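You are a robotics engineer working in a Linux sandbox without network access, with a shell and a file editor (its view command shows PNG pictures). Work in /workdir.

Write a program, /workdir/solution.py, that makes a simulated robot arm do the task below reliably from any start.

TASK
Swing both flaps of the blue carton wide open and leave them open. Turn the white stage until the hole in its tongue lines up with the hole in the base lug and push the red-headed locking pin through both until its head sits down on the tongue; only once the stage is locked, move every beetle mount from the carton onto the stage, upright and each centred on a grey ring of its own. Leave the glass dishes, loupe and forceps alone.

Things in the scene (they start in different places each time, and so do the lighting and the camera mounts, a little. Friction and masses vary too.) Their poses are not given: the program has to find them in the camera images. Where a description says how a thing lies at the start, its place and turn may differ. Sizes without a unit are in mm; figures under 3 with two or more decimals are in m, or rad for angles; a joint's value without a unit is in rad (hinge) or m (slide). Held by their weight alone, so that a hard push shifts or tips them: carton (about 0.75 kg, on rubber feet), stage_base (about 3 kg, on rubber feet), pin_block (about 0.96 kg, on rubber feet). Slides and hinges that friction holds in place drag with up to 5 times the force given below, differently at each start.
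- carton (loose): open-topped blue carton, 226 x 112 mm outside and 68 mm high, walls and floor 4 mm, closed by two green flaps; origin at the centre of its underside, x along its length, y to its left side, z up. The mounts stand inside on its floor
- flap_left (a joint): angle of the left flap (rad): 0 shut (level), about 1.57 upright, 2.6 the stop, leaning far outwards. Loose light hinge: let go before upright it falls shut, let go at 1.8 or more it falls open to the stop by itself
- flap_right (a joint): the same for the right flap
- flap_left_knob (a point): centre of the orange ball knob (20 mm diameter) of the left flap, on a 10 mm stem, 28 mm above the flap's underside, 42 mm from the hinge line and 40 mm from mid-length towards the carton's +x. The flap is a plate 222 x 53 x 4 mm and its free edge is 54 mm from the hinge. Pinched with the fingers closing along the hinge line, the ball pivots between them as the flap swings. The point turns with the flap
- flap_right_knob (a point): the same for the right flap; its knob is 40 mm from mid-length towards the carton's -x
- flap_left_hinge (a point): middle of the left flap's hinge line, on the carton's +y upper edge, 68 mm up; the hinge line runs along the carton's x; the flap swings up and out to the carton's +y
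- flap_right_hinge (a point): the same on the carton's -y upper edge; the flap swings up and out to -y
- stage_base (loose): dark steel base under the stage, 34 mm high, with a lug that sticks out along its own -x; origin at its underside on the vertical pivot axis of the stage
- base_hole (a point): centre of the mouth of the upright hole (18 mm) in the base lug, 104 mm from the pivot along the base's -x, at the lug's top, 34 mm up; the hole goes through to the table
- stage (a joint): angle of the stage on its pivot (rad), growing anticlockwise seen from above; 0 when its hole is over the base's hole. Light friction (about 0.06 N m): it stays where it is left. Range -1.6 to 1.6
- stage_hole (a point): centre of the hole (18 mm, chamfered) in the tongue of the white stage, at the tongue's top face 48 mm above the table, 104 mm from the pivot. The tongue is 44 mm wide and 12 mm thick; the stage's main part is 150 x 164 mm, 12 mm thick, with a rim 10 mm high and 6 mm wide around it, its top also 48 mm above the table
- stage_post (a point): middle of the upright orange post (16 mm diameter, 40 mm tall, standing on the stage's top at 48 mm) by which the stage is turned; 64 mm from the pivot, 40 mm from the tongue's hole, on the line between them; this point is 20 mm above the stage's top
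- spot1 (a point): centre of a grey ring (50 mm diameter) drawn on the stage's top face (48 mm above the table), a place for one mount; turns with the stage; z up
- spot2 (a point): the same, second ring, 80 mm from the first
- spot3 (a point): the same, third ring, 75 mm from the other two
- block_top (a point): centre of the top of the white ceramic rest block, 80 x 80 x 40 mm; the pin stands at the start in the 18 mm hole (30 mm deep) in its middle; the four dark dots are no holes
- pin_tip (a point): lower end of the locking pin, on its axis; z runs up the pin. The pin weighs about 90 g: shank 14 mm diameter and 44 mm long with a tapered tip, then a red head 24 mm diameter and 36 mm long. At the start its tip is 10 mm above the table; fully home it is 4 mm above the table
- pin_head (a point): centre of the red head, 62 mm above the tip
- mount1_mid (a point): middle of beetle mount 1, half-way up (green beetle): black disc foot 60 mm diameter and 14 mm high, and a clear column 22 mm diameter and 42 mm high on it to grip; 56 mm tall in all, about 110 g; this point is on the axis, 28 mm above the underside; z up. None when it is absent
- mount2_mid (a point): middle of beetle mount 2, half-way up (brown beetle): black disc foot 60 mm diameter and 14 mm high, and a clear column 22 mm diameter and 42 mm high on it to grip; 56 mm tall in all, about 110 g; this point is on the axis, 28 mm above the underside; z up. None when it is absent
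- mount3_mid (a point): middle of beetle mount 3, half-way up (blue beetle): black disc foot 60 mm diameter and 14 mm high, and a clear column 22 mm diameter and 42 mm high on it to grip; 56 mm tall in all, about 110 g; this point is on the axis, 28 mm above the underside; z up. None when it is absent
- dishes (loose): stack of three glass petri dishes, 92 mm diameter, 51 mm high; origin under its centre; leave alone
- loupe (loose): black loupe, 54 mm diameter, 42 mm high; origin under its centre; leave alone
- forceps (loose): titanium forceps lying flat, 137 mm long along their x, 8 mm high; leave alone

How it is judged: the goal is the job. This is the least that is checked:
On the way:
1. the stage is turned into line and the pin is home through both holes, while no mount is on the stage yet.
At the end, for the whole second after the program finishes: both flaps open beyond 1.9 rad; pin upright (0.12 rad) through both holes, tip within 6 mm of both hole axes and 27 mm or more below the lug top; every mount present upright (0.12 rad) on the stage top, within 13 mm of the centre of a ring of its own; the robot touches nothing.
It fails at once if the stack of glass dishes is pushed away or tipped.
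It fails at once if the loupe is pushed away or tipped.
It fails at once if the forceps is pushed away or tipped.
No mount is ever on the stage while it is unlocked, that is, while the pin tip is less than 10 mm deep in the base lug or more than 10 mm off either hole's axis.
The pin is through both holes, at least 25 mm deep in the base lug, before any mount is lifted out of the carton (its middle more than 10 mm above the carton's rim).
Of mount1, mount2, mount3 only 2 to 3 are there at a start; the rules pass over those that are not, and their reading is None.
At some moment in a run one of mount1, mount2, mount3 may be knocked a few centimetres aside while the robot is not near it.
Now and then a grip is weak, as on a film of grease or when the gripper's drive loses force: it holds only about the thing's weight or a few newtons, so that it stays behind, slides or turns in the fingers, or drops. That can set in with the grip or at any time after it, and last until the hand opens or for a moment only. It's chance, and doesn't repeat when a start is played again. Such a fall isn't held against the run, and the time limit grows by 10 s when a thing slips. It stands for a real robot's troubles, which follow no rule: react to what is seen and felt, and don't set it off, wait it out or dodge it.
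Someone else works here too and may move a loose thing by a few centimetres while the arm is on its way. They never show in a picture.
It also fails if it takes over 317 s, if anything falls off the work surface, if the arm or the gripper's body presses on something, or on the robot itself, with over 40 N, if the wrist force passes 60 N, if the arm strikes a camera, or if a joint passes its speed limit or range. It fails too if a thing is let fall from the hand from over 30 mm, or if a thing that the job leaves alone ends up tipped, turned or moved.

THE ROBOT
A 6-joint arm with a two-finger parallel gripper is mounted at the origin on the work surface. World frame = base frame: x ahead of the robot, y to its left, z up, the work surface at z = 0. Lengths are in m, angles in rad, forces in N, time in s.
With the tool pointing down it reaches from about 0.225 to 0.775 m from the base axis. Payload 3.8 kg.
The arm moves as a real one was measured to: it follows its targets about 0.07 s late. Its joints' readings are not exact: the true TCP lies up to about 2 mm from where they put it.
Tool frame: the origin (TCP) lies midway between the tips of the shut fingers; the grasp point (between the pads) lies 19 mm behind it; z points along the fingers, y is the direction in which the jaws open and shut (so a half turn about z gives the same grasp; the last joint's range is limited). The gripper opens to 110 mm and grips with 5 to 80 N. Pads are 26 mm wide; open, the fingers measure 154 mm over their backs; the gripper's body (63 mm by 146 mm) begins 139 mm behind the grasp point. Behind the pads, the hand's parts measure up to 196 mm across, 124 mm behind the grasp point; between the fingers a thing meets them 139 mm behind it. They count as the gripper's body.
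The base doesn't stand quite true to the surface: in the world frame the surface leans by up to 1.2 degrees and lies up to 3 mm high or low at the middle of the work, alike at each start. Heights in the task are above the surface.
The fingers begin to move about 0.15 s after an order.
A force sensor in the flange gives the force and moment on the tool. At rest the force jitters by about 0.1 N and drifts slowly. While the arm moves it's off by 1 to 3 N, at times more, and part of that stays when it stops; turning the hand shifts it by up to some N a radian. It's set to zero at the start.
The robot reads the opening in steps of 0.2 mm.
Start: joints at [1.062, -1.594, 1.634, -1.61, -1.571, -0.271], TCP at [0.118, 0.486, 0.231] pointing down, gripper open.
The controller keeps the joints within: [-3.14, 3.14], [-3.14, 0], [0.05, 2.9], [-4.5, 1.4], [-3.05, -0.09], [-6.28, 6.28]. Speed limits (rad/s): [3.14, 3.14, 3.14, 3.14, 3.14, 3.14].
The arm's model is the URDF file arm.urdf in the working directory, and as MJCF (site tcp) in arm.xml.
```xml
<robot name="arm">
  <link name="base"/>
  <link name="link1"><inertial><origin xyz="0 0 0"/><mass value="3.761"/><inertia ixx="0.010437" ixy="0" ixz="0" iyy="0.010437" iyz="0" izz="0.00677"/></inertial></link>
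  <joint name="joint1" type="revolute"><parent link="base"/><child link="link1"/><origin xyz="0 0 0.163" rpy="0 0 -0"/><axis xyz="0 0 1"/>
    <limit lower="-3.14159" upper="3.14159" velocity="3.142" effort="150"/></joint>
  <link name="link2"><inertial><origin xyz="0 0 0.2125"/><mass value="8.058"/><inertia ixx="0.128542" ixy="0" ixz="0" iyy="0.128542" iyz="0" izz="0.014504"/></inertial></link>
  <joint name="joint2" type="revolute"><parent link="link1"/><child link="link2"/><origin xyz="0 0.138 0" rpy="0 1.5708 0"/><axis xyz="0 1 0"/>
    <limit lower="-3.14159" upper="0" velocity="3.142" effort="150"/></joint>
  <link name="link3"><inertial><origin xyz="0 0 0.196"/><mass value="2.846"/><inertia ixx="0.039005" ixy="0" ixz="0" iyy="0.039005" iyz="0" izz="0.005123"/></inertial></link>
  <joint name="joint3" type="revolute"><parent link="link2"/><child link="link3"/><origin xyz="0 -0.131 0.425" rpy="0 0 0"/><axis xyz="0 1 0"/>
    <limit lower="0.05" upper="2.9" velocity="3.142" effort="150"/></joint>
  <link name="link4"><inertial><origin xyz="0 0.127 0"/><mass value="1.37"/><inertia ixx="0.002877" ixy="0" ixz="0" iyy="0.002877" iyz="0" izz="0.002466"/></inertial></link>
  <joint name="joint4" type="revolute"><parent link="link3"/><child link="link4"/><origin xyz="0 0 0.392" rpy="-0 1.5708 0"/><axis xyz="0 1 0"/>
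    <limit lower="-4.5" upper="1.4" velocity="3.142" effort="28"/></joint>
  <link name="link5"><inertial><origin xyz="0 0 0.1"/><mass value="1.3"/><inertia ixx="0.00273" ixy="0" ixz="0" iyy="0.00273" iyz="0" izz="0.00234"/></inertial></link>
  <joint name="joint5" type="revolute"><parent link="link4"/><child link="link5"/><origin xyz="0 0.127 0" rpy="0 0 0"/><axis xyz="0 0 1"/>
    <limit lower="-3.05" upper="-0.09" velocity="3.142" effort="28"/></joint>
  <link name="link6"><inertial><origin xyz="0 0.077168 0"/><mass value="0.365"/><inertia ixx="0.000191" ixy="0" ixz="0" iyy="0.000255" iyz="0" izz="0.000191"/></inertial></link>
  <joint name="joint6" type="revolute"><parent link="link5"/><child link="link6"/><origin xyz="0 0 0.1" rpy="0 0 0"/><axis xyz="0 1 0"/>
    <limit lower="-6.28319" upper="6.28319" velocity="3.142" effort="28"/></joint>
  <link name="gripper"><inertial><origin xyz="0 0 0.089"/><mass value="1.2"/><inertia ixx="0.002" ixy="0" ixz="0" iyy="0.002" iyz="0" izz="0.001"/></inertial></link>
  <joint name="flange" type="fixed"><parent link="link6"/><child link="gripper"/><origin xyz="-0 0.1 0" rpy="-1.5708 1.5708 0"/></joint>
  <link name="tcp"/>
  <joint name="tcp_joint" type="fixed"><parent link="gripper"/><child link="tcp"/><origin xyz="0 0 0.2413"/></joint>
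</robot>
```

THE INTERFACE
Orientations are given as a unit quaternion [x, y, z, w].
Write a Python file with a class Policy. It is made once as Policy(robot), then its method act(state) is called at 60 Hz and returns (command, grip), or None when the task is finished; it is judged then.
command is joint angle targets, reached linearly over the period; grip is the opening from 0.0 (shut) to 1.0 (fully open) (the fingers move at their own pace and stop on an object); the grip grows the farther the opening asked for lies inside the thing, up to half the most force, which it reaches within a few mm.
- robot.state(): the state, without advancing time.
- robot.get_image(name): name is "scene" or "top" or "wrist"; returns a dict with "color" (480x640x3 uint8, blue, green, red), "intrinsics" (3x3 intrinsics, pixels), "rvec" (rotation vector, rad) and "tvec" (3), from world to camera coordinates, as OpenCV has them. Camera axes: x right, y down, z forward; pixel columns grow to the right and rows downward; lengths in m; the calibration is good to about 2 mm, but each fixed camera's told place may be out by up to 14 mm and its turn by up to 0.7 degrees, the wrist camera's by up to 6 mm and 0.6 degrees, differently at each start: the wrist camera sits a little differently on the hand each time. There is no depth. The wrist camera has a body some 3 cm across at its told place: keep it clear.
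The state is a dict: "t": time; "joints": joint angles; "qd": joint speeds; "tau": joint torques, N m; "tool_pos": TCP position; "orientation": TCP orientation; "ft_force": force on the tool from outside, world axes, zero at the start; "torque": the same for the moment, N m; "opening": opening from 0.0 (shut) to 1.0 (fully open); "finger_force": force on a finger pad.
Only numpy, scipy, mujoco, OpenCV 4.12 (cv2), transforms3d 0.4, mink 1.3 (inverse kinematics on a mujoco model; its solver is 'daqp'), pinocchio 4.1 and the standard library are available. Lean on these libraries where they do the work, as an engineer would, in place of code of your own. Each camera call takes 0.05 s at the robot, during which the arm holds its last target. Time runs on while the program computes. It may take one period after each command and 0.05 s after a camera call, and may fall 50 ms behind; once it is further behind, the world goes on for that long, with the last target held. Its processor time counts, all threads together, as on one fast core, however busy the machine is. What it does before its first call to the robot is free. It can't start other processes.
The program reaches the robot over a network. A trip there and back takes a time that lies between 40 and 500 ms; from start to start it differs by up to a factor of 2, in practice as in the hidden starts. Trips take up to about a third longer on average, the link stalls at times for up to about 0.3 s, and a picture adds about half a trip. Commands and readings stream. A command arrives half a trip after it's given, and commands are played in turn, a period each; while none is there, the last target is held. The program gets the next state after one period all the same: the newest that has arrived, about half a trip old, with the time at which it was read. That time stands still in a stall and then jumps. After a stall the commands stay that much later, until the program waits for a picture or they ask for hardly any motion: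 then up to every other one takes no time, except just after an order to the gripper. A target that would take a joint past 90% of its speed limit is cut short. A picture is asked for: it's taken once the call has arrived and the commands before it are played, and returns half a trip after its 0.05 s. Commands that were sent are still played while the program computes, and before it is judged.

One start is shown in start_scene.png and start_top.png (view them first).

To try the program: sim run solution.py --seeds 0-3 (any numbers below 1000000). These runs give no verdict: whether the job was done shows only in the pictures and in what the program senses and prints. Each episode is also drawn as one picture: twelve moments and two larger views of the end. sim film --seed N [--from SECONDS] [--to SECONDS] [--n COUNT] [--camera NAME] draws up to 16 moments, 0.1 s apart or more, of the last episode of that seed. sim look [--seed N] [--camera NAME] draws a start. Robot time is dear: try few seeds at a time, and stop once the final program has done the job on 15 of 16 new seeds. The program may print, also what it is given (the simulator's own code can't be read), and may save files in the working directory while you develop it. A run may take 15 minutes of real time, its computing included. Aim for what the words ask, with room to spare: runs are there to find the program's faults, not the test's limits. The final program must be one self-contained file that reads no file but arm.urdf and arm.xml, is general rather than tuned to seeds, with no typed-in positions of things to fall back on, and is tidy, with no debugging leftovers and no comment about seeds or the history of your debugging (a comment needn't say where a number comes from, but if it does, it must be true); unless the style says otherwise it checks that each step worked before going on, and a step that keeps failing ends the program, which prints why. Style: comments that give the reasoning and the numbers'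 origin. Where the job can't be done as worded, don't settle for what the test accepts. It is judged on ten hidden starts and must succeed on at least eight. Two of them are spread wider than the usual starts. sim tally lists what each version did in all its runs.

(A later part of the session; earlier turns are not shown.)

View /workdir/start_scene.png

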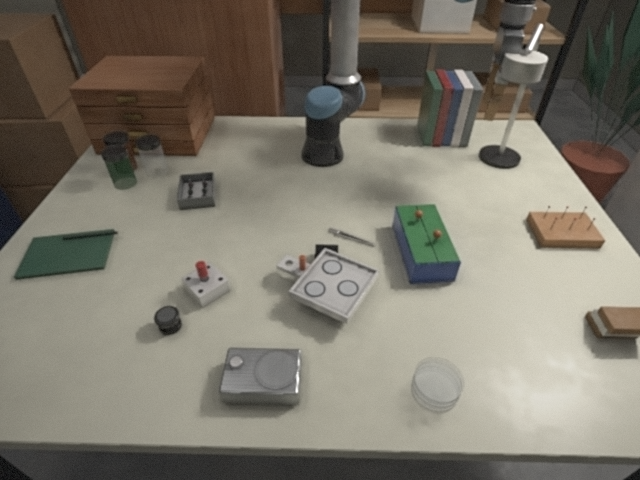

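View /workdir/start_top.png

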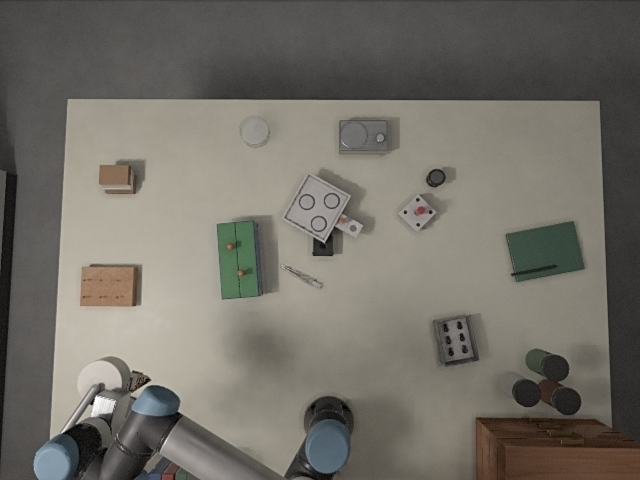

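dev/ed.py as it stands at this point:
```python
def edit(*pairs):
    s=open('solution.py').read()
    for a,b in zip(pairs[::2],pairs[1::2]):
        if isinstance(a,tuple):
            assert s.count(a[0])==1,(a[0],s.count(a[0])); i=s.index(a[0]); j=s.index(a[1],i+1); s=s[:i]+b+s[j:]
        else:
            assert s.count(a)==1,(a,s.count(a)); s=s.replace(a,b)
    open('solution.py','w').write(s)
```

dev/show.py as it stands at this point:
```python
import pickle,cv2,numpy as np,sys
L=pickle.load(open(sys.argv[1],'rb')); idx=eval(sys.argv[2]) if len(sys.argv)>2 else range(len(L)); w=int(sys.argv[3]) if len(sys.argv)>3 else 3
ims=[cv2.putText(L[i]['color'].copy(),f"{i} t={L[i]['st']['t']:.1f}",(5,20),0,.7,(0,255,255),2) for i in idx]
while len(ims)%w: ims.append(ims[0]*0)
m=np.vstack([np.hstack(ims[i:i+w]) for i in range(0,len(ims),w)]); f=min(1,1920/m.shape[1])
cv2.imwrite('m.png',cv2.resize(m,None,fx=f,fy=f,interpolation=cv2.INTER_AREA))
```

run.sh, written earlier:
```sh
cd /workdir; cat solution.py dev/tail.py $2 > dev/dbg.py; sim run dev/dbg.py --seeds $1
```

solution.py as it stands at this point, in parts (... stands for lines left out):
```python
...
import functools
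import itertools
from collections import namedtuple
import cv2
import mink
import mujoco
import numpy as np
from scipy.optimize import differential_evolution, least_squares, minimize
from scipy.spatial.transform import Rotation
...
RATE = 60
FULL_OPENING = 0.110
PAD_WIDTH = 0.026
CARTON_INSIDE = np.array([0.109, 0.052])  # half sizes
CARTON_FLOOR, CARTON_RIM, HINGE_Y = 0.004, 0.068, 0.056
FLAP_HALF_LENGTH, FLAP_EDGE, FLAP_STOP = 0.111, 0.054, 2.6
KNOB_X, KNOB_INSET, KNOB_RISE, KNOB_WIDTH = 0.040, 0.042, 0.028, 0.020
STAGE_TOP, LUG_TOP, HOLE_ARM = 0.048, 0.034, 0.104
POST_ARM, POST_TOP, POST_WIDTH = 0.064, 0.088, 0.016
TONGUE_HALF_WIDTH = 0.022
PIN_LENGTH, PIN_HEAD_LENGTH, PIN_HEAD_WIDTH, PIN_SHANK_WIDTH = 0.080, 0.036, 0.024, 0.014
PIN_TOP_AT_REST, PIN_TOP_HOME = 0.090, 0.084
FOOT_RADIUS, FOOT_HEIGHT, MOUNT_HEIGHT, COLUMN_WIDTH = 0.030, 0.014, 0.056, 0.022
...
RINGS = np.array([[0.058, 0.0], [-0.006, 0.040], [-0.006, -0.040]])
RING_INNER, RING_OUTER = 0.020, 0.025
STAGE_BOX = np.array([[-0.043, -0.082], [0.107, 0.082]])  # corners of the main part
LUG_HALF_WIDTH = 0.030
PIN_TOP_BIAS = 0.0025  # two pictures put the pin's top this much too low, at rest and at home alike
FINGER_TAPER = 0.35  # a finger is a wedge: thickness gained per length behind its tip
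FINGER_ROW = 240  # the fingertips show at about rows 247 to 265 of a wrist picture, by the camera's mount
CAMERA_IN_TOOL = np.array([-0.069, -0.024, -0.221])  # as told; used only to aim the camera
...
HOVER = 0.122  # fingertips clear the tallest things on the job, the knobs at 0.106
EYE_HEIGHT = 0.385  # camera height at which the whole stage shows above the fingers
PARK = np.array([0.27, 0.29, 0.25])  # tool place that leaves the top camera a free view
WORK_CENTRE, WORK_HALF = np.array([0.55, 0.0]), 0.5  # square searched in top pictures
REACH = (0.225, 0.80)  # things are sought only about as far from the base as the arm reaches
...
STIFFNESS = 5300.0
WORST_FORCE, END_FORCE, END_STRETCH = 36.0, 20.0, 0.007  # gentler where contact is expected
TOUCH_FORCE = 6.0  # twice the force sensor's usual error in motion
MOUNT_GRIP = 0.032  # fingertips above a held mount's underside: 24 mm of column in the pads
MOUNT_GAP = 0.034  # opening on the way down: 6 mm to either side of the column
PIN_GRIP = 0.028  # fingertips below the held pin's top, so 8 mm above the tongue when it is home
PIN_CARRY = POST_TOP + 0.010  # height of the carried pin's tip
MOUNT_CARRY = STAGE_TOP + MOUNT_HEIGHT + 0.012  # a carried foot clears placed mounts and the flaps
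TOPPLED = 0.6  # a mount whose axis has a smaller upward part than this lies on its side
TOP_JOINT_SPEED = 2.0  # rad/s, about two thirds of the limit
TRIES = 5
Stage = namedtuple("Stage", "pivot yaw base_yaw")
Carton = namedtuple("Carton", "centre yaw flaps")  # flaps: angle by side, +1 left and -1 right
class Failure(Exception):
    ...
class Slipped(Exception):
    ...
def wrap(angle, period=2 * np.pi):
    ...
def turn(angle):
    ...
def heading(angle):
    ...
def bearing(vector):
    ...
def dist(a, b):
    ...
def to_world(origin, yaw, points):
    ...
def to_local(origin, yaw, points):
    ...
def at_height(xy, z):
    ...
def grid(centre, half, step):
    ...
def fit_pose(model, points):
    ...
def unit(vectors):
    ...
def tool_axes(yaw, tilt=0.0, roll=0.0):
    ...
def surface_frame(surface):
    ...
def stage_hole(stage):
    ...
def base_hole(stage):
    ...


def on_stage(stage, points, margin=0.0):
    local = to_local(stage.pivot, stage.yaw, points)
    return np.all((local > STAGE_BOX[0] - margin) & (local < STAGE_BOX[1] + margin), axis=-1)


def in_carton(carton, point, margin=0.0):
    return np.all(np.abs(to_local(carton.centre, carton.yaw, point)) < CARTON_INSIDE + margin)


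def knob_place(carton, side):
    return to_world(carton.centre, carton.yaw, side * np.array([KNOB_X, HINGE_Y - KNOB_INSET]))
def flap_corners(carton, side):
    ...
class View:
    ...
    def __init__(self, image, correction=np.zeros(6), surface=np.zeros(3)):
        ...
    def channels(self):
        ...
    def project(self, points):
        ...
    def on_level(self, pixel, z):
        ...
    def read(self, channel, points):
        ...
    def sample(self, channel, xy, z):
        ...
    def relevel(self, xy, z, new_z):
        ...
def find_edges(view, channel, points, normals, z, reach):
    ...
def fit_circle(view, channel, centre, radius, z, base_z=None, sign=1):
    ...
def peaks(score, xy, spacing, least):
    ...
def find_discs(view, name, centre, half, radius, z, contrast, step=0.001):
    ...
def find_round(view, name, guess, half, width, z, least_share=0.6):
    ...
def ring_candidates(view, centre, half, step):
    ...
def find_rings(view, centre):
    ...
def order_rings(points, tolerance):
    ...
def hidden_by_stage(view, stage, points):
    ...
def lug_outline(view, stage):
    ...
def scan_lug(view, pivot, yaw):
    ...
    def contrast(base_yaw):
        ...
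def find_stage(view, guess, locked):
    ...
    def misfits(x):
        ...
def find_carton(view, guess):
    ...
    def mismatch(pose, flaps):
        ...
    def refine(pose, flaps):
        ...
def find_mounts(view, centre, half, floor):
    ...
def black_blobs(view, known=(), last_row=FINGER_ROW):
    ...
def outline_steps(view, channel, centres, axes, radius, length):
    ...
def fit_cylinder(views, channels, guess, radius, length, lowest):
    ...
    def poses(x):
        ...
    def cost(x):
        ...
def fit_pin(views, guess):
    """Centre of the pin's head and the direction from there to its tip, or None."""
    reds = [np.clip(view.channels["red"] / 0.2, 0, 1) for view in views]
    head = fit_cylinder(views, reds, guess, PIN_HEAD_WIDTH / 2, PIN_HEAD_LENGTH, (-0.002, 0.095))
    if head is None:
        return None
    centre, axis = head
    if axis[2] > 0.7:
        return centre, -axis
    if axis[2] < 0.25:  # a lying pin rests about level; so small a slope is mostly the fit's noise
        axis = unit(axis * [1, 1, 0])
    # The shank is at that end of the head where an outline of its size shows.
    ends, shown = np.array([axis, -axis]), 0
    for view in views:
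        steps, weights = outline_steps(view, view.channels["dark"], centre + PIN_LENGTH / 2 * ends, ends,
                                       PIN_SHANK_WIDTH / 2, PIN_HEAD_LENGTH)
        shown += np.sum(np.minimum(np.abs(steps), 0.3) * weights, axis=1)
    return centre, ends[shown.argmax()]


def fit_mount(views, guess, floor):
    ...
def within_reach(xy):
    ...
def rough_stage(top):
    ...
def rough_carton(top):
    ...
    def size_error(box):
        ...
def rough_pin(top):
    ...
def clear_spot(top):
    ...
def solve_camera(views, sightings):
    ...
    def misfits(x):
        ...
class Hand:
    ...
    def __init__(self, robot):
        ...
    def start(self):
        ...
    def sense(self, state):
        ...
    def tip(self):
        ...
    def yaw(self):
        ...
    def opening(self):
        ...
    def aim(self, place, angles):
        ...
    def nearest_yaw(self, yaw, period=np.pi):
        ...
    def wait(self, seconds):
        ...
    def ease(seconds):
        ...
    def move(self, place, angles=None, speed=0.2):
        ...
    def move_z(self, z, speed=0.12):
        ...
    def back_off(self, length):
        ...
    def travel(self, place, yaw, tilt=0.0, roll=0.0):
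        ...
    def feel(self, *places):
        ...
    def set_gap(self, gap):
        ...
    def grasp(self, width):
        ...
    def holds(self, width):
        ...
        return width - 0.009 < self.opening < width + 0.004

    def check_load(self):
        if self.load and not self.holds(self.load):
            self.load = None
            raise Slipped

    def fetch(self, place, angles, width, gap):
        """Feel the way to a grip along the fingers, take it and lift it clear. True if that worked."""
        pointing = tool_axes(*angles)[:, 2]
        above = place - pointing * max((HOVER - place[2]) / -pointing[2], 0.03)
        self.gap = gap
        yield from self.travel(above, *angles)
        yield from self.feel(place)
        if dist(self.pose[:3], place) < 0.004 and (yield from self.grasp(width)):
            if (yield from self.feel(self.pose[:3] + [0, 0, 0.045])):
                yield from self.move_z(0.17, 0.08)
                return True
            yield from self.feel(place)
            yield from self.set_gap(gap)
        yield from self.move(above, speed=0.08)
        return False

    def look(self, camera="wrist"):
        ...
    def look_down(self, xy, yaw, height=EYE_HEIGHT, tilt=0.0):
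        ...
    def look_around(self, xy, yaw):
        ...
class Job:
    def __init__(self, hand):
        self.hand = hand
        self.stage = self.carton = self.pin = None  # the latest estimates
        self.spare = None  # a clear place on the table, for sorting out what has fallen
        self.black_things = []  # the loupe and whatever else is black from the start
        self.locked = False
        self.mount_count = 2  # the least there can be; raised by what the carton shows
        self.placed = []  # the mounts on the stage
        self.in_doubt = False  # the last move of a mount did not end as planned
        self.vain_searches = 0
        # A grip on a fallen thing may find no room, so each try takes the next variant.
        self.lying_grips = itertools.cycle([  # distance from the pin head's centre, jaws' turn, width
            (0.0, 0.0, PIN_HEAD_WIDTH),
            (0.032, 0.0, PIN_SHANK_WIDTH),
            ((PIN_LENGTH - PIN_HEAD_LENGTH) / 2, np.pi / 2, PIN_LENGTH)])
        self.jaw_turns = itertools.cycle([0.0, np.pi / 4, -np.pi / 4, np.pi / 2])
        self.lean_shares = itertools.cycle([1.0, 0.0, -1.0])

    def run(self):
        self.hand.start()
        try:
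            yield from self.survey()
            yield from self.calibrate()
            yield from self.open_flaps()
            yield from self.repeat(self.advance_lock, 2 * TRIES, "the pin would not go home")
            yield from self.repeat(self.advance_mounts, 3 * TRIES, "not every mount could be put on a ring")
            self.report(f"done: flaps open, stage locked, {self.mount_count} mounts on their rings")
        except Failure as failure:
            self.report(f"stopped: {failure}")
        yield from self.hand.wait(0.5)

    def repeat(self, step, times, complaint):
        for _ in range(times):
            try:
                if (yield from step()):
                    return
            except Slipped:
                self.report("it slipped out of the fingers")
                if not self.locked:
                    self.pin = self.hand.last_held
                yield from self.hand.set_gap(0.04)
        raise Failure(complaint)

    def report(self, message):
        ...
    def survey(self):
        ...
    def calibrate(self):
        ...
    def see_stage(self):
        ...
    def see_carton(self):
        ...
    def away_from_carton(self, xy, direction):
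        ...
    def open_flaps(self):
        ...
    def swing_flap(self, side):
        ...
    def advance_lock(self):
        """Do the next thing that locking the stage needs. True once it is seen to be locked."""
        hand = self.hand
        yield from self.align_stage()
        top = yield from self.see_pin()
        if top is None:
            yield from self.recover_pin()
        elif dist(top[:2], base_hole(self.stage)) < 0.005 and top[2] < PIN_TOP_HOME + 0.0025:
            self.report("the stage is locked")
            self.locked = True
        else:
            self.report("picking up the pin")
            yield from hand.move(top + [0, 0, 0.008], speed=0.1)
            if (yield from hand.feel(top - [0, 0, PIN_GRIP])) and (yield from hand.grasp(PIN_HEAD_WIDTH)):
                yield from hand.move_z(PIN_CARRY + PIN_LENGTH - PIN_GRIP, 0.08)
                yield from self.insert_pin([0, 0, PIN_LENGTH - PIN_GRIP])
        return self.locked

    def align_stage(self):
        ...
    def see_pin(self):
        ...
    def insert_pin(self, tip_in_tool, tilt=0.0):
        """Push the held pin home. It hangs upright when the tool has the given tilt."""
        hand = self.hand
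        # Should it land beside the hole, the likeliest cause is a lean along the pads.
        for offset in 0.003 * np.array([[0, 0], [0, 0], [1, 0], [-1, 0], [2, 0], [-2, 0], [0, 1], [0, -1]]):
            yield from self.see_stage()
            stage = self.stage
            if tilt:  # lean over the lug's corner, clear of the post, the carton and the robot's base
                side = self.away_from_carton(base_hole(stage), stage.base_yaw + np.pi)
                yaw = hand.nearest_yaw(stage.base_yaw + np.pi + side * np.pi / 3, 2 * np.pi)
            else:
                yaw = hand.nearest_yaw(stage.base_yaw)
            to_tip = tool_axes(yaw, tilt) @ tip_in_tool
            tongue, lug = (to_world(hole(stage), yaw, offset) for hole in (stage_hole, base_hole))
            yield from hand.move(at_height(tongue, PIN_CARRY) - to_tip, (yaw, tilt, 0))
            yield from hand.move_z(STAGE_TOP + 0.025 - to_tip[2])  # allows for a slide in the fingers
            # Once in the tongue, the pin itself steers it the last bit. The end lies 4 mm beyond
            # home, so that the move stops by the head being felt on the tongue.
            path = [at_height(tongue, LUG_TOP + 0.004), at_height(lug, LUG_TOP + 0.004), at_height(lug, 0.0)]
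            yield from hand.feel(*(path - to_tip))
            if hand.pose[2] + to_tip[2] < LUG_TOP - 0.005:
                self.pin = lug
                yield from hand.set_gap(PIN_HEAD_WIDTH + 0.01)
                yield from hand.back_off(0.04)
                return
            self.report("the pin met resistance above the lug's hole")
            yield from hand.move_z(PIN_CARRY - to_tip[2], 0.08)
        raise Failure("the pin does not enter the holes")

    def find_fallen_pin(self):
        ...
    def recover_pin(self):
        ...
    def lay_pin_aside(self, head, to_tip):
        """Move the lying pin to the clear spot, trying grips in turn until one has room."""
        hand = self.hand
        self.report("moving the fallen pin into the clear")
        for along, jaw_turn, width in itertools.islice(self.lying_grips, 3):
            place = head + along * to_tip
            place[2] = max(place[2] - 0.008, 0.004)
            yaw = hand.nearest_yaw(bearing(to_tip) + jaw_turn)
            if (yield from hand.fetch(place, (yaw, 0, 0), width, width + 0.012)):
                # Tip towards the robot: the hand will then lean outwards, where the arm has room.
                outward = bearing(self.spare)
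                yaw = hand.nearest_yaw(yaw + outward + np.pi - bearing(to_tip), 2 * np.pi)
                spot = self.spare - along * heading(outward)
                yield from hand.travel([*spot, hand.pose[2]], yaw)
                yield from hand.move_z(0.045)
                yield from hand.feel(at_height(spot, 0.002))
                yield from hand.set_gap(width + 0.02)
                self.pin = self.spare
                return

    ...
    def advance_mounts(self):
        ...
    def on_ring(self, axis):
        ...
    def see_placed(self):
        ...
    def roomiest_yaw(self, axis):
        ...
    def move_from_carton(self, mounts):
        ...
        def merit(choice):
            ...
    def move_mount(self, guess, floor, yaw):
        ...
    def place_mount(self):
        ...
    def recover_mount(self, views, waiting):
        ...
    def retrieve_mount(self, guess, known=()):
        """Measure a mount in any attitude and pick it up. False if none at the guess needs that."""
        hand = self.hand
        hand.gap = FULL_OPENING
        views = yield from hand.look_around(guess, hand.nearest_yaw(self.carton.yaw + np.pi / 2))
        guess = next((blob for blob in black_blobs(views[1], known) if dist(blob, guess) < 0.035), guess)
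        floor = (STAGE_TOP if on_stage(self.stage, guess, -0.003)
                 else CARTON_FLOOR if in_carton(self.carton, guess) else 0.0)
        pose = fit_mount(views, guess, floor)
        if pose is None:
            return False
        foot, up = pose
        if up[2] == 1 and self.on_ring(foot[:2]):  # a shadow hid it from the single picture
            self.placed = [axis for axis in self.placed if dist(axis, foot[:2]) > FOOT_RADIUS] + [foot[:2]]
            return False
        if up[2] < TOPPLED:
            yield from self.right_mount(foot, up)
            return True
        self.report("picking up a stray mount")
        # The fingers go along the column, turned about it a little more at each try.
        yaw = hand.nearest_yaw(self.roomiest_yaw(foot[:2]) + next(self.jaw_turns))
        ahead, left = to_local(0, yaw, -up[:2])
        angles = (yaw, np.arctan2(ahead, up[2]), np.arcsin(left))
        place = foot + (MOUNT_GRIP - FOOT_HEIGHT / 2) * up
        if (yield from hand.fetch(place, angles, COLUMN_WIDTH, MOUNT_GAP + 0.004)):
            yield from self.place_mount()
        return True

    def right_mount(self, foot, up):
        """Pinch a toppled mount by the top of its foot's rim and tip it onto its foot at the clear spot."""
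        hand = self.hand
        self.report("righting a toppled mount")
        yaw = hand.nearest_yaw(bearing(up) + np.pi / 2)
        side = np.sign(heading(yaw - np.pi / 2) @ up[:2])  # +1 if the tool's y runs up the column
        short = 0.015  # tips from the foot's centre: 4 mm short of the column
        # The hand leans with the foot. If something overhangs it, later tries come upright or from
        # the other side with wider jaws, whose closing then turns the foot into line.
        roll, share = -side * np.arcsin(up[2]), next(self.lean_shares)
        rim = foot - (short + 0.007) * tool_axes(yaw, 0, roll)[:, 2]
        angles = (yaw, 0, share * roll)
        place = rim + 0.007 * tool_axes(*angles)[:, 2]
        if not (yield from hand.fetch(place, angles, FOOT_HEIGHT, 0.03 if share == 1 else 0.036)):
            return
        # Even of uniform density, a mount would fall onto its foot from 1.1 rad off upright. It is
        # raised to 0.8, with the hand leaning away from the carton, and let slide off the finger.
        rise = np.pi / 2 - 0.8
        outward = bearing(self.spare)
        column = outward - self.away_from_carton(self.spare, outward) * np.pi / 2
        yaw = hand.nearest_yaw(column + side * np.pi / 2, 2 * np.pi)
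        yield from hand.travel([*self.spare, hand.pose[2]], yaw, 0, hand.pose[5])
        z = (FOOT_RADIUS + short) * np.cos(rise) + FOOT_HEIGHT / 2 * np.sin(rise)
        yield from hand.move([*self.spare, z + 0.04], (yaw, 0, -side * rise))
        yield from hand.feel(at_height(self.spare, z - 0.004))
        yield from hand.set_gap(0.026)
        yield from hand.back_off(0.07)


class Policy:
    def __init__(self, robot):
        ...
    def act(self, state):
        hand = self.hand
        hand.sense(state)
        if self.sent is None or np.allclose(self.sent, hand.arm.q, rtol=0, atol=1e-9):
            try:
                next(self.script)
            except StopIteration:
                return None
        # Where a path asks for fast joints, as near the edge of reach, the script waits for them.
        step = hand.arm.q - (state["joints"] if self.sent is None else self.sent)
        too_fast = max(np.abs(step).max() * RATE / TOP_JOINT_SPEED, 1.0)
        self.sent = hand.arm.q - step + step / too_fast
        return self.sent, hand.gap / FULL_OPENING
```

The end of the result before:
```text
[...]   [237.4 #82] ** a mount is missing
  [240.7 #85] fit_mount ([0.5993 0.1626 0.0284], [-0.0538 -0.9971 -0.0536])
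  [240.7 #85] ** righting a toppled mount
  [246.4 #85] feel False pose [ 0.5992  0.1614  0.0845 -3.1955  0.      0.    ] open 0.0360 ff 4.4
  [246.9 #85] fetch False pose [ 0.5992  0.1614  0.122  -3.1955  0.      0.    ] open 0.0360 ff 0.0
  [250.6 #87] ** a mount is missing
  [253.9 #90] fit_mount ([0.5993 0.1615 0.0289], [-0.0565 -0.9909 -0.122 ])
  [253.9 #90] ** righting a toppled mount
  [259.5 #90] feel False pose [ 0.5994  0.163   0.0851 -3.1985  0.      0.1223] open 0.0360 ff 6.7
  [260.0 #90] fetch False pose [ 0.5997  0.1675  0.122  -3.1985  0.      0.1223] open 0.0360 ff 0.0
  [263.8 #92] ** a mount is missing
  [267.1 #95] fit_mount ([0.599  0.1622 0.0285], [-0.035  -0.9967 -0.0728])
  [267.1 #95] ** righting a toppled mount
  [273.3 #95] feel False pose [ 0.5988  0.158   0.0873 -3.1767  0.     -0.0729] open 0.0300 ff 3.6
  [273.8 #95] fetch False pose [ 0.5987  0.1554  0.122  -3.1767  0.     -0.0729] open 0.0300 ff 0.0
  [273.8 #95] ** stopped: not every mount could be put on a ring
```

```bash
cd /workdir; cat > dev/e13.py <<'E'
from ed import edit
edit(('        # The hand leans with the foot.','        # Even of uniform'),'''        # The hand leans with the foot. As an open flap may overhang it, later tries lean away from the
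        # carton or come upright, with wider jaws whose closing turns the foot into line.
        roll, lean = -side * np.arcsin(up[2]), next(self.rim_leans)
        rim = foot - (short + 0.007) * tool_axes(yaw, 0, roll)[:, 2]
        angles = (yaw, 0, roll if lean is None else -self.away_from_carton(foot[:2], yaw) * lean)
        place = rim + 0.007 * tool_axes(*angles)[:, 2]
        if not (yield from hand.fetch(place, angles, FOOT_HEIGHT, 0.03 if lean is None else 0.036)):
            return
''','self.lean_shares = itertools.cycle([1.0, 0.0, -1.0])','self.rim_leans = itertools.cycle([None, 0.55, 0.0])',
'self.advance_mounts, 3 * TRIES','self.advance_mounts, 3 * TRIES')
E
python3 dev/e13.py;  sh dev/run.sh 110 dev/i4.py | tail -32; sed -n '/INJECT/,$p' dev/txt_64121 | grep -E "fit_|fetch|grasp|feel False" | cut -c1-150 | head -20
```

```text
    93 s: a mount is missing
    99 s: righting a toppled mount
    108 s: a mount is missing
    111 s: righting a toppled mount
    127 s: a mount is missing
    131 s: righting a toppled mount
    140 s: a mount is missing
    143 s: righting a toppled mount
    153 s: a mount is missing
    156 s: righting a toppled mount
    168 s: it slipped out of the fingers
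    175 s: a mount is missing
    178 s: righting a toppled mount
    187 s: a mount is missing
    190 s: righting a toppled mount
    203 s: a mount is missing
    206 s: righting a toppled mount
    226 s: a mount is missing
    229 s: righting a toppled mount
    239 s: a mount is missing
    242 s: righting a toppled mount
    252 s: a mount is missing
    258 s: righting a toppled mount
    270 s: it slipped out of the fingers
    276 s: a mount is missing
    280 s: righting a toppled mount
    289 s: a mount is missing
    292 s: righting a toppled mount
    305 s: a mount is missing
    308 s: righting a toppled mount
seed 110 drawn, picture: /workdir/pics/film_40_110.png
1 run
  [98.7 #30] fit_mount ([0.5996 0.1593 0.0285], [-0.0518 -0.9976 -0.0465])
  [104.1 #30] feel False pose [ 0.5995  0.1565  0.0875 -3.1935  0.     -0.0465] open 0.0300 ff 4.0
  [104.6 #30] fetch False pose [ 0.5994  0.1549  0.122  -3.1935  0.     -0.0465] open 0.0300 ff 0.0
  [111.7 #35] fit_mount ([0.5998 0.1611 0.0284], [-0.0298 -0.9987 -0.0411])
  [117.1 #35] feel False pose [ 0.5997  0.1602  0.0844 -3.1714  0.      0.    ] open 0.0360 ff 4.4
  [117.6 #35] fetch False pose [ 0.5997  0.1602  0.122  -3.1714  0.      0.    ] open 0.0360 ff 0.0
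  [124.5 #40] fit_mount ([0.5993 0.1604 0.028 ], [-0.0485 -0.9988 -0.0036])
  [130.1 #40] feel False pose [ 0.5993  0.1604  0.0847 -3.1901  0.      0.0036] open 0.0360 ff 4.1
  [130.6 #40] fetch False pose [ 0.5993  0.1606  0.122  -3.1901  0.      0.0036] open 0.0360 ff 0.0
  [137.5 #45] fit_mount ([0.5992 0.1605 0.0282], [-0.0406 -0.9992 -0.0042])
  [142.8 #45] feel False pose [ 0.5992  0.1603  0.0865 -3.1822  0.     -0.0042] open 0.0300 ff 3.7
  [143.3 #45] fetch False pose [ 0.5992  0.1601  0.122  -3.1822  0.     -0.0042] open 0.0300 ff 0.0
  [150.1 #50] fit_mount ([0.5991 0.1613 0.0284], [-0.0456 -0.9974 -0.0554])
  [155.7 #50] feel False pose [ 0.5991  0.1601  0.0845 -3.1872  0.      0.    ] open 0.0360 ff 4.4
  [156.1 #50] fetch False pose [ 0.5991  0.1601  0.122  -3.1872  0.      0.    ] open 0.0360 ff 0.0
  [163.1 #55] fit_mount ([0.5993 0.1608 0.0286], [-0.0578 -0.9919 -0.1131])
  [168.6 #55] feel False pose [ 0.5994  0.1623  0.0856 -3.1997  0.      0.1133] open 0.0360 ff 4.7
  [169.1 #55] fetch False pose [ 0.5996  0.1665  0.122  -3.1997  0.      0.1133] open 0.0360 ff 0.0
  [176.2 #60] fit_mount ([0.5992 0.1613 0.0283], [-0.0415 -0.998  -0.0475])
  [181.4 #60] feel False pose [ 0.5991  0.1585  0.0867 -3.1832  0.     -0.0475] open 0.0300 ff 3.9
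```

```bash
cd /workdir; cat > dev/e14.py <<'E'
from ed import edit
edit('self.feel(self.pose[:3] + [0, 0, 0.045])','self.feel(above)',
'take it and lift it clear. True if that worked.','take it and return the same way. True if it worked.')
E
python3 dev/e14.py;  sh dev/run.sh 110 dev/i4.py | tail -32;  sh dev/run.sh 8 dev/i2.py
```

```text
    88 s: it slipped out of the fingers
    93 s: a mount is missing
    99 s: righting a toppled mount
    108 s: a mount is missing
    111 s: righting a toppled mount
    128 s: a mount is missing
    131 s: righting a toppled mount
    140 s: a mount is missing
    144 s: righting a toppled mount
    153 s: a mount is missing
    157 s: righting a toppled mount
    168 s: it slipped out of the fingers
    174 s: a mount is missing
    178 s: righting a toppled mount
    187 s: a mount is missing
    191 s: righting a toppled mount
    203 s: a mount is missing
    207 s: righting a toppled mount
    222 s: a mount is missing
    225 s: righting a toppled mount
    235 s: a mount is missing
    238 s: righting a toppled mount
    251 s: a mount is missing
    254 s: righting a toppled mount
    272 s: a mount is missing
    278 s: righting a toppled mount
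    288 s: a mount is missing
    293 s: righting a toppled mount
    303 s: a mount is missing
    309 s: righting a toppled mount
seed 110 drawn, picture: /workdir/pics/film_41_110.png
1 run
seed 8: stopped at 317.01 s: out of time (317.01 s, 2.61 s of it while the program computed)
  peaks (forces smoothed over 0.04 s; joint_speed as a share of its limit): {'wrist_N': 21.86, 'joint_speed': 0.6}; upsets: ['mount3 knocked at 15.1 s', 'stage_base was moved 16 mm at 38.5 s']
  printed:
    17 s: opening the left flap
    26 s: opening the right flap
    40 s: turning the stage by -0.488 rad
    54 s: picking up the pin
    INJECT at 60.1 (+1.6) [ 0.5244 -0.2266  0.1526 -6.0828  0.      0.    ]
    61 s: it slipped out of the fingers
    69 s: moving the fallen pin into the clear
    96 s: turning the stage by -0.020 rad
    111 s: moving the fallen pin into the clear
    140 s: turning the stage by -0.020 rad
    156 s: moving the fallen pin into the clear
    183 s: turning the stage by -0.021 rad
    199 s: moving the fallen pin into the clear
    227 s: turning the stage by -0.023 rad
    243 s: moving the fallen pin into the clear
    272 s: turning the stage by -0.024 rad
    287 s: moving the fallen pin into the clear
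    315 s: turning the stage by -0.022 rad
seed 8 drawn, picture: /workdir/pics/film_42_8.png
1 run
```

```bash
cd /workdir; sim film --seed 8 --from 66 --to 96 --n 16 --camera wrist;  cp $(ls -t pics/* | head -1) m2.png;  sim film --seed 110 --from 116 --to 125 --n 12 --camera wrist;  cp $(ls -t pics/* | head -1) m1.png
```

View /workdir/m2.png

View /workdir/m1.png

```text
picture: /workdir/pics/part_2_8.png
picture: /workdir/pics/part_3_110.png
```

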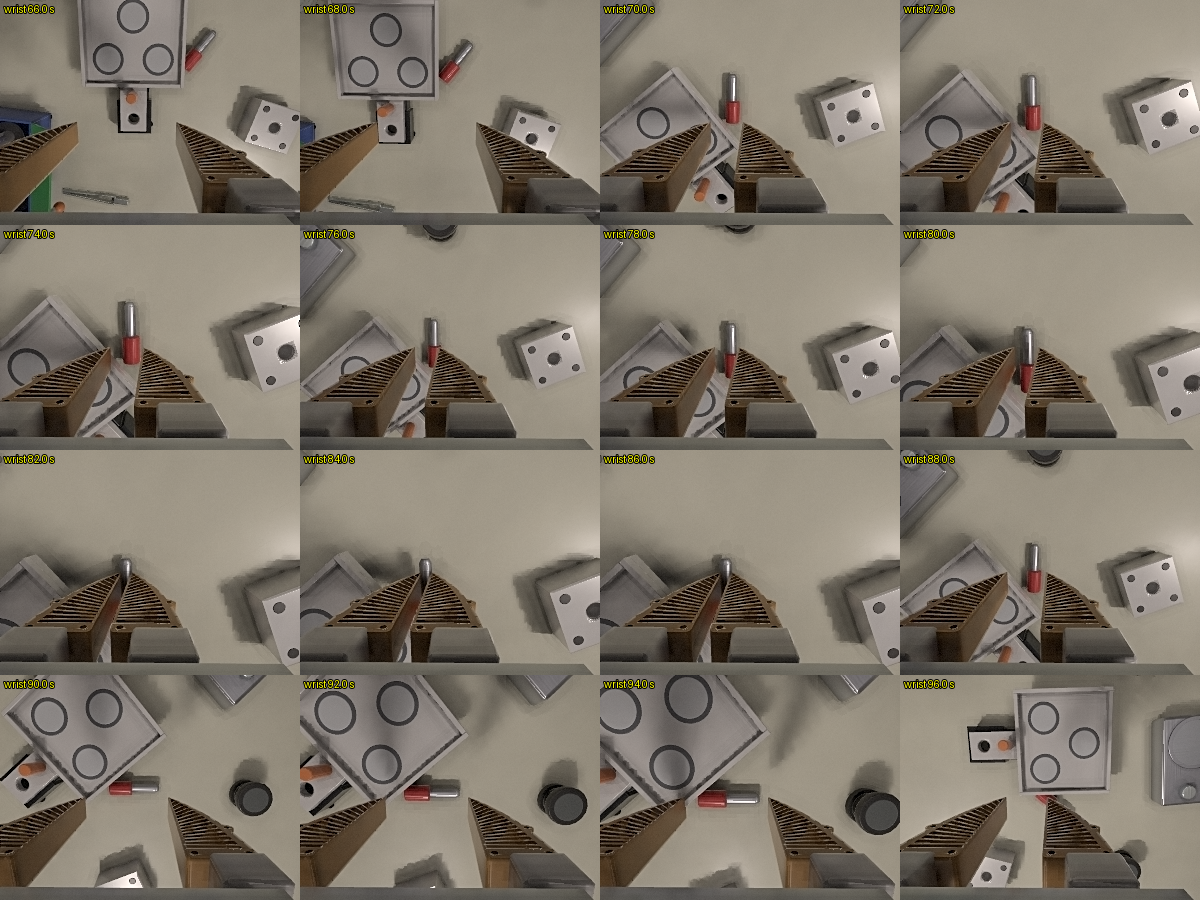

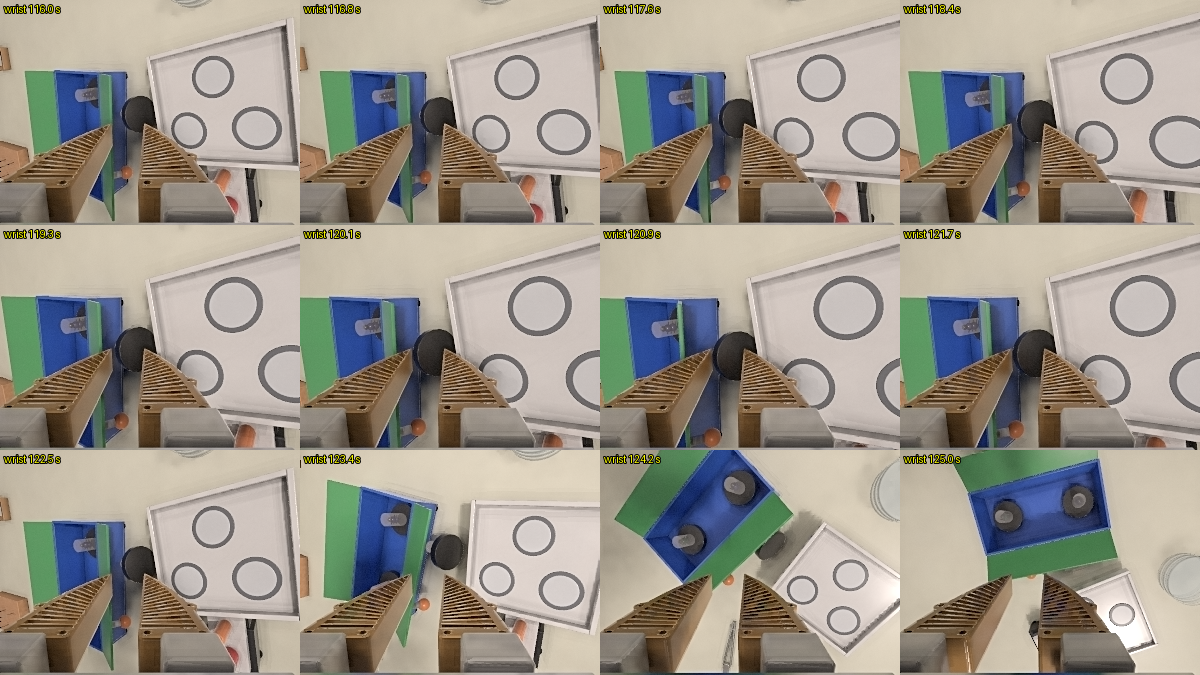

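```bash
cd /workdir; cat > dev/e15.py <<'E'
from ed import edit
edit(('    def fetch(self','        pointing ='),'''    def fetch(self, place, angles, width, gap, pull=np.zeros(3)):
        """Feel the way to a grip along the fingers, take it and return the same way. True if it worked.

        pull is a shift that gets the thing out from under an overhang before it is lifted.
        """
''','self.feel(above)','self.feel(self.pose[:3] + pull, above + pull)',
'def in_carton','''def out_from_under(stage, point):
    """The shift that takes a thing on the table 35 mm clear of the stage's overhanging edge."""
    local = to_local(stage.pivot, stage.yaw, point[:2])
    outside = local - np.clip(local, *(STAGE_BOX + [[0.01], [-0.01]]))
    needed = 0.045 - np.linalg.norm(outside)
    if point[2] > LUG_TOP or needed <= 0:
        return np.zeros(3)
    return at_height(to_world(0, stage.yaw, needed * unit(outside)), 0.002)


def in_carton''',
'''            if (yield from hand.fetch(place, (yaw, 0, 0), width, width + 0.012)):''','''            if (yield from hand.fetch(place, (yaw, 0, 0), width, width + 0.012, pull)):''',
'''        for along, jaw_turn, width in''','''        pull = out_from_under(self.stage, head)
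        for along, jaw_turn, width in''',
'''        if (yield from hand.fetch(place, angles, COLUMN_WIDTH, MOUNT_GAP + 0.004)):''','''        pull = out_from_under(self.stage, foot) if floor == 0 else np.zeros(3)
        if (yield from hand.fetch(place, angles, COLUMN_WIDTH, MOUNT_GAP + 0.004, pull)):''',
'RATE = 60\n','RATE, TIME_LIMIT = 60, 317.0\n',
'''        hand.sense(state)
''','''        hand.sense(state)
        if state["t"] > TIME_LIMIT - 2:
            print("stopped: the time is used up")
            return None
''')
E
python3 dev/e15.py; sed 's/^PLAN=.*/PLAN=dict(pin=[(1.58,1.62)],mount=[])/' dev/i2.py > dev/i5.py; sh dev/run.sh 8 dev/i5.py;  sed -n '/INJECT/,/locked/p' dev/txt_84214 | grep -E "fit_|fetch|grasp|feel False" | cut -c1-150 | head -20
```

```text
seed 8: ran (111.75 s, 1.0 s of it while the program computed)
  peaks (forces smoothed over 0.04 s; joint_speed as a share of its limit): {'wrist_N': 10.08, 'joint_speed': 0.58}; upsets: ['mount3 knocked at 15.1 s', 'stage_base was moved 16 mm at 38.8 s']
  printed:
    17 s: opening the left flap
    26 s: opening the right flap
    40 s: turning the stage by -0.488 rad
    54 s: picking up the pin
    65 s: picking up the pin
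    INJECT at 70.8 (+1.6) [ 0.5285 -0.2193  0.1529 -6.0456  0.      0.    ]
    72 s: it slipped out of the fingers
    79 s: moving the fallen pin into the clear
    110 s: stopped: the stage and its lug could not be measured
    log 84214 surface [-0.0079  0.0116 -0.0032]
seed 8 drawn, picture: /workdir/pics/film_43_8.png
1 run
  [79.4 #26] fit_pin ([ 0.6226 -0.0883  0.063 ], [-0.2696 -0.807  -0.5255])
  [86.9 #26] grasp False pose [ 0.6226 -0.0883  0.055  -1.8932  0.      0.    ] open 0.0356 ff 0.0
  [87.7 #26] fetch False pose [ 0.6226 -0.0883  0.122  -1.8932  0.      0.    ] open 0.0360 ff 0.0
  [94.2 #26] feel False pose [ 0.6139 -0.1142  0.0482 -1.8932  0.      0.    ] open 0.0261 ff 3.6
  [95.1 #26] fetch False pose [ 0.6139 -0.1142  0.122  -1.8932  0.      0.    ] open 0.0261 ff 0.0
  [101.5 #26] feel False pose [ 0.6166 -0.1061  0.0448 -3.464   0.      0.    ] open 0.0919 ff 3.0
  [103.2 #26] grasp False pose [ 0.6166 -0.1061  0.0448 -3.464   0.      0.    ] open 0.0917 ff 2.7
  [104.2 #26] fetch False pose [ 0.6166 -0.1061  0.122  -3.464   0.      0.    ] open 0.0919 ff 0.0
```

```bash
cd /workdir; python3 dev/show.py dev/log_84214.pk "[21,24,25,26,27,-1]"; tail -12 dev/txt_84214
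```

View /workdir/m.png

```text
  [87.7 #26] fetch False pose [ 0.6226 -0.0883  0.122  -1.8932  0.      0.    ] open 0.0360 ff 0.0
  [94.2 #26] feel False pose [ 0.6139 -0.1142  0.0482 -1.8932  0.      0.    ] open 0.0261 ff 3.6
  [95.1 #26] fetch False pose [ 0.6139 -0.1142  0.122  -1.8932  0.      0.    ] open 0.0261 ff 0.0
  [101.5 #26] feel False pose [ 0.6166 -0.1061  0.0448 -3.464   0.      0.    ] open 0.0919 ff 3.0
  [103.2 #26] grasp False pose [ 0.6166 -0.1061  0.0448 -3.464   0.      0.    ] open 0.0917 ff 2.7
  [104.2 #26] fetch False pose [ 0.6166 -0.1061  0.122  -3.464   0.      0.    ] open 0.0919 ff 0.0
  [105.8 #27] find_stage None
  [106.7 #28] find_stage None
  [107.7 #29] find_stage None
  [108.6 #30] find_stage None
  [109.6 #31] find_stage None
  [109.6 #31] ** stopped: the stage and its lug could not be measured
```

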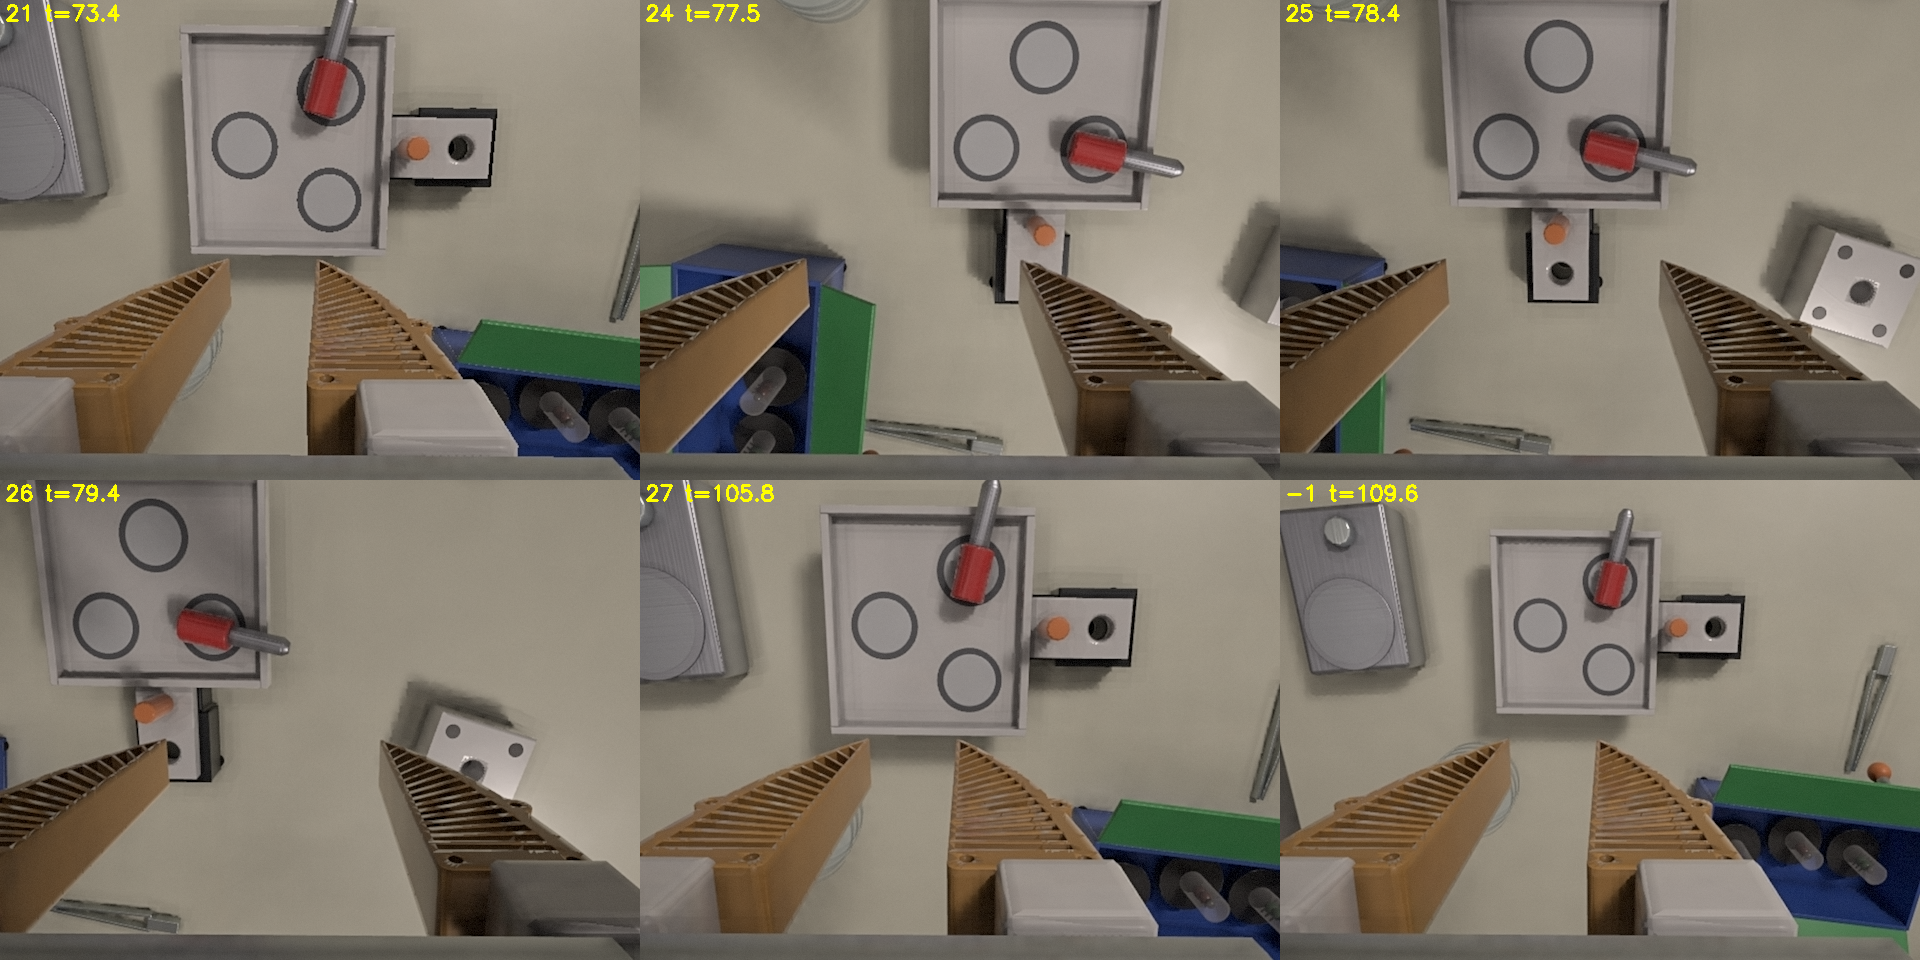

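```bash
cd /workdir; cat > dev/e16.py <<'E'
from ed import edit
edit(('    if axis[2] < 0.25:','    # The shank is'),'''    axis = unit(axis * [1, 1, 0])  # a lying pin is about level, and the fit shows its slope poorly
''',
'''                    self.pin = self.hand.last_held
''','''                    self.pin, self.pin_adrift = self.hand.last_held, True
''',
'''        yield from self.align_stage()
        top = yield from self.see_pin()
''','''        if not self.pin_adrift:  # a fallen pin may lie on the rings or in the stage's way
            yield from self.align_stage()
        top = yield from self.see_pin()
        self.pin_adrift = top is None
''',
'                self.pin = self.spare\n','                self.pin, self.pin_adrift = self.spare, False\n',
'                self.pin = lug\n','                self.pin, self.pin_adrift = lug, False\n',
'        self.locked = False\n','        self.locked = False\n        self.pin_adrift = False\n')
E
python3 dev/e16.py; sh dev/run.sh 8-9 dev/i5.py | grep -v "opening the"
```

```text
seed 8: ran (207.87 s, 1.59 s of it while the program computed)
  peaks (forces smoothed over 0.04 s; joint_speed as a share of its limit): {'wrist_N': 22.52, 'joint_speed': 0.54}; upsets: ['mount3 knocked at 15.1 s', 'stage_base was moved 16 mm at 38.9 s']
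  printed:
    40 s: turning the stage by -0.488 rad
    54 s: picking up the pin
    INJECT at 60.4 (+1.6) [ 0.5285 -0.2193  0.1529 -6.0461  0.      0.    ]
    62 s: it slipped out of the fingers
    68 s: moving the fallen pin into the clear
    96 s: standing the pin up
    151 s: the stage is locked
    153 s: picking up a mount
    170 s: picking up a mount
    186 s: picking up a mount
    206 s: done: flaps open, stage locked, 3 mounts on their rings
    log 84214 surface [-0.0079  0.0115 -0.0036]
seed 9: ran (238.5 s, 1.69 s of it while the program computed)
  peaks (forces smoothed over 0.04 s; joint_speed as a share of its limit): {'wrist_N': 20.72, 'joint_speed': 0.59}; upsets: ['mount3 knocked at 38.0 s', 'stage_base was moved 22 mm at 39.5 s']
  printed:
    41 s: turning the stage by -0.424 rad
    55 s: picking up the pin
    INJECT at 61.9 (+1.6) [ 0.4489 -0.3269  0.1537 -5.576   0.      0.    ]
    63 s: it slipped out of the fingers
    70 s: moving the fallen pin into the clear
    98 s: standing the pin up
    157 s: the stage is locked
    159 s: picking up a mount
    170 s: picking up a mount
    188 s: picking up a mount
    199 s: picking up a mount
    217 s: picking up a mount
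    236 s: done: flaps open, stage locked, 3 mounts on their rings
    log 128 surface [-0.0076  0.0116 -0.0019]
seed 8 drawn, picture: /workdir/pics/film_45_8.png
seed 9 drawn, picture: /workdir/pics/film_45_9.png
2 run
```

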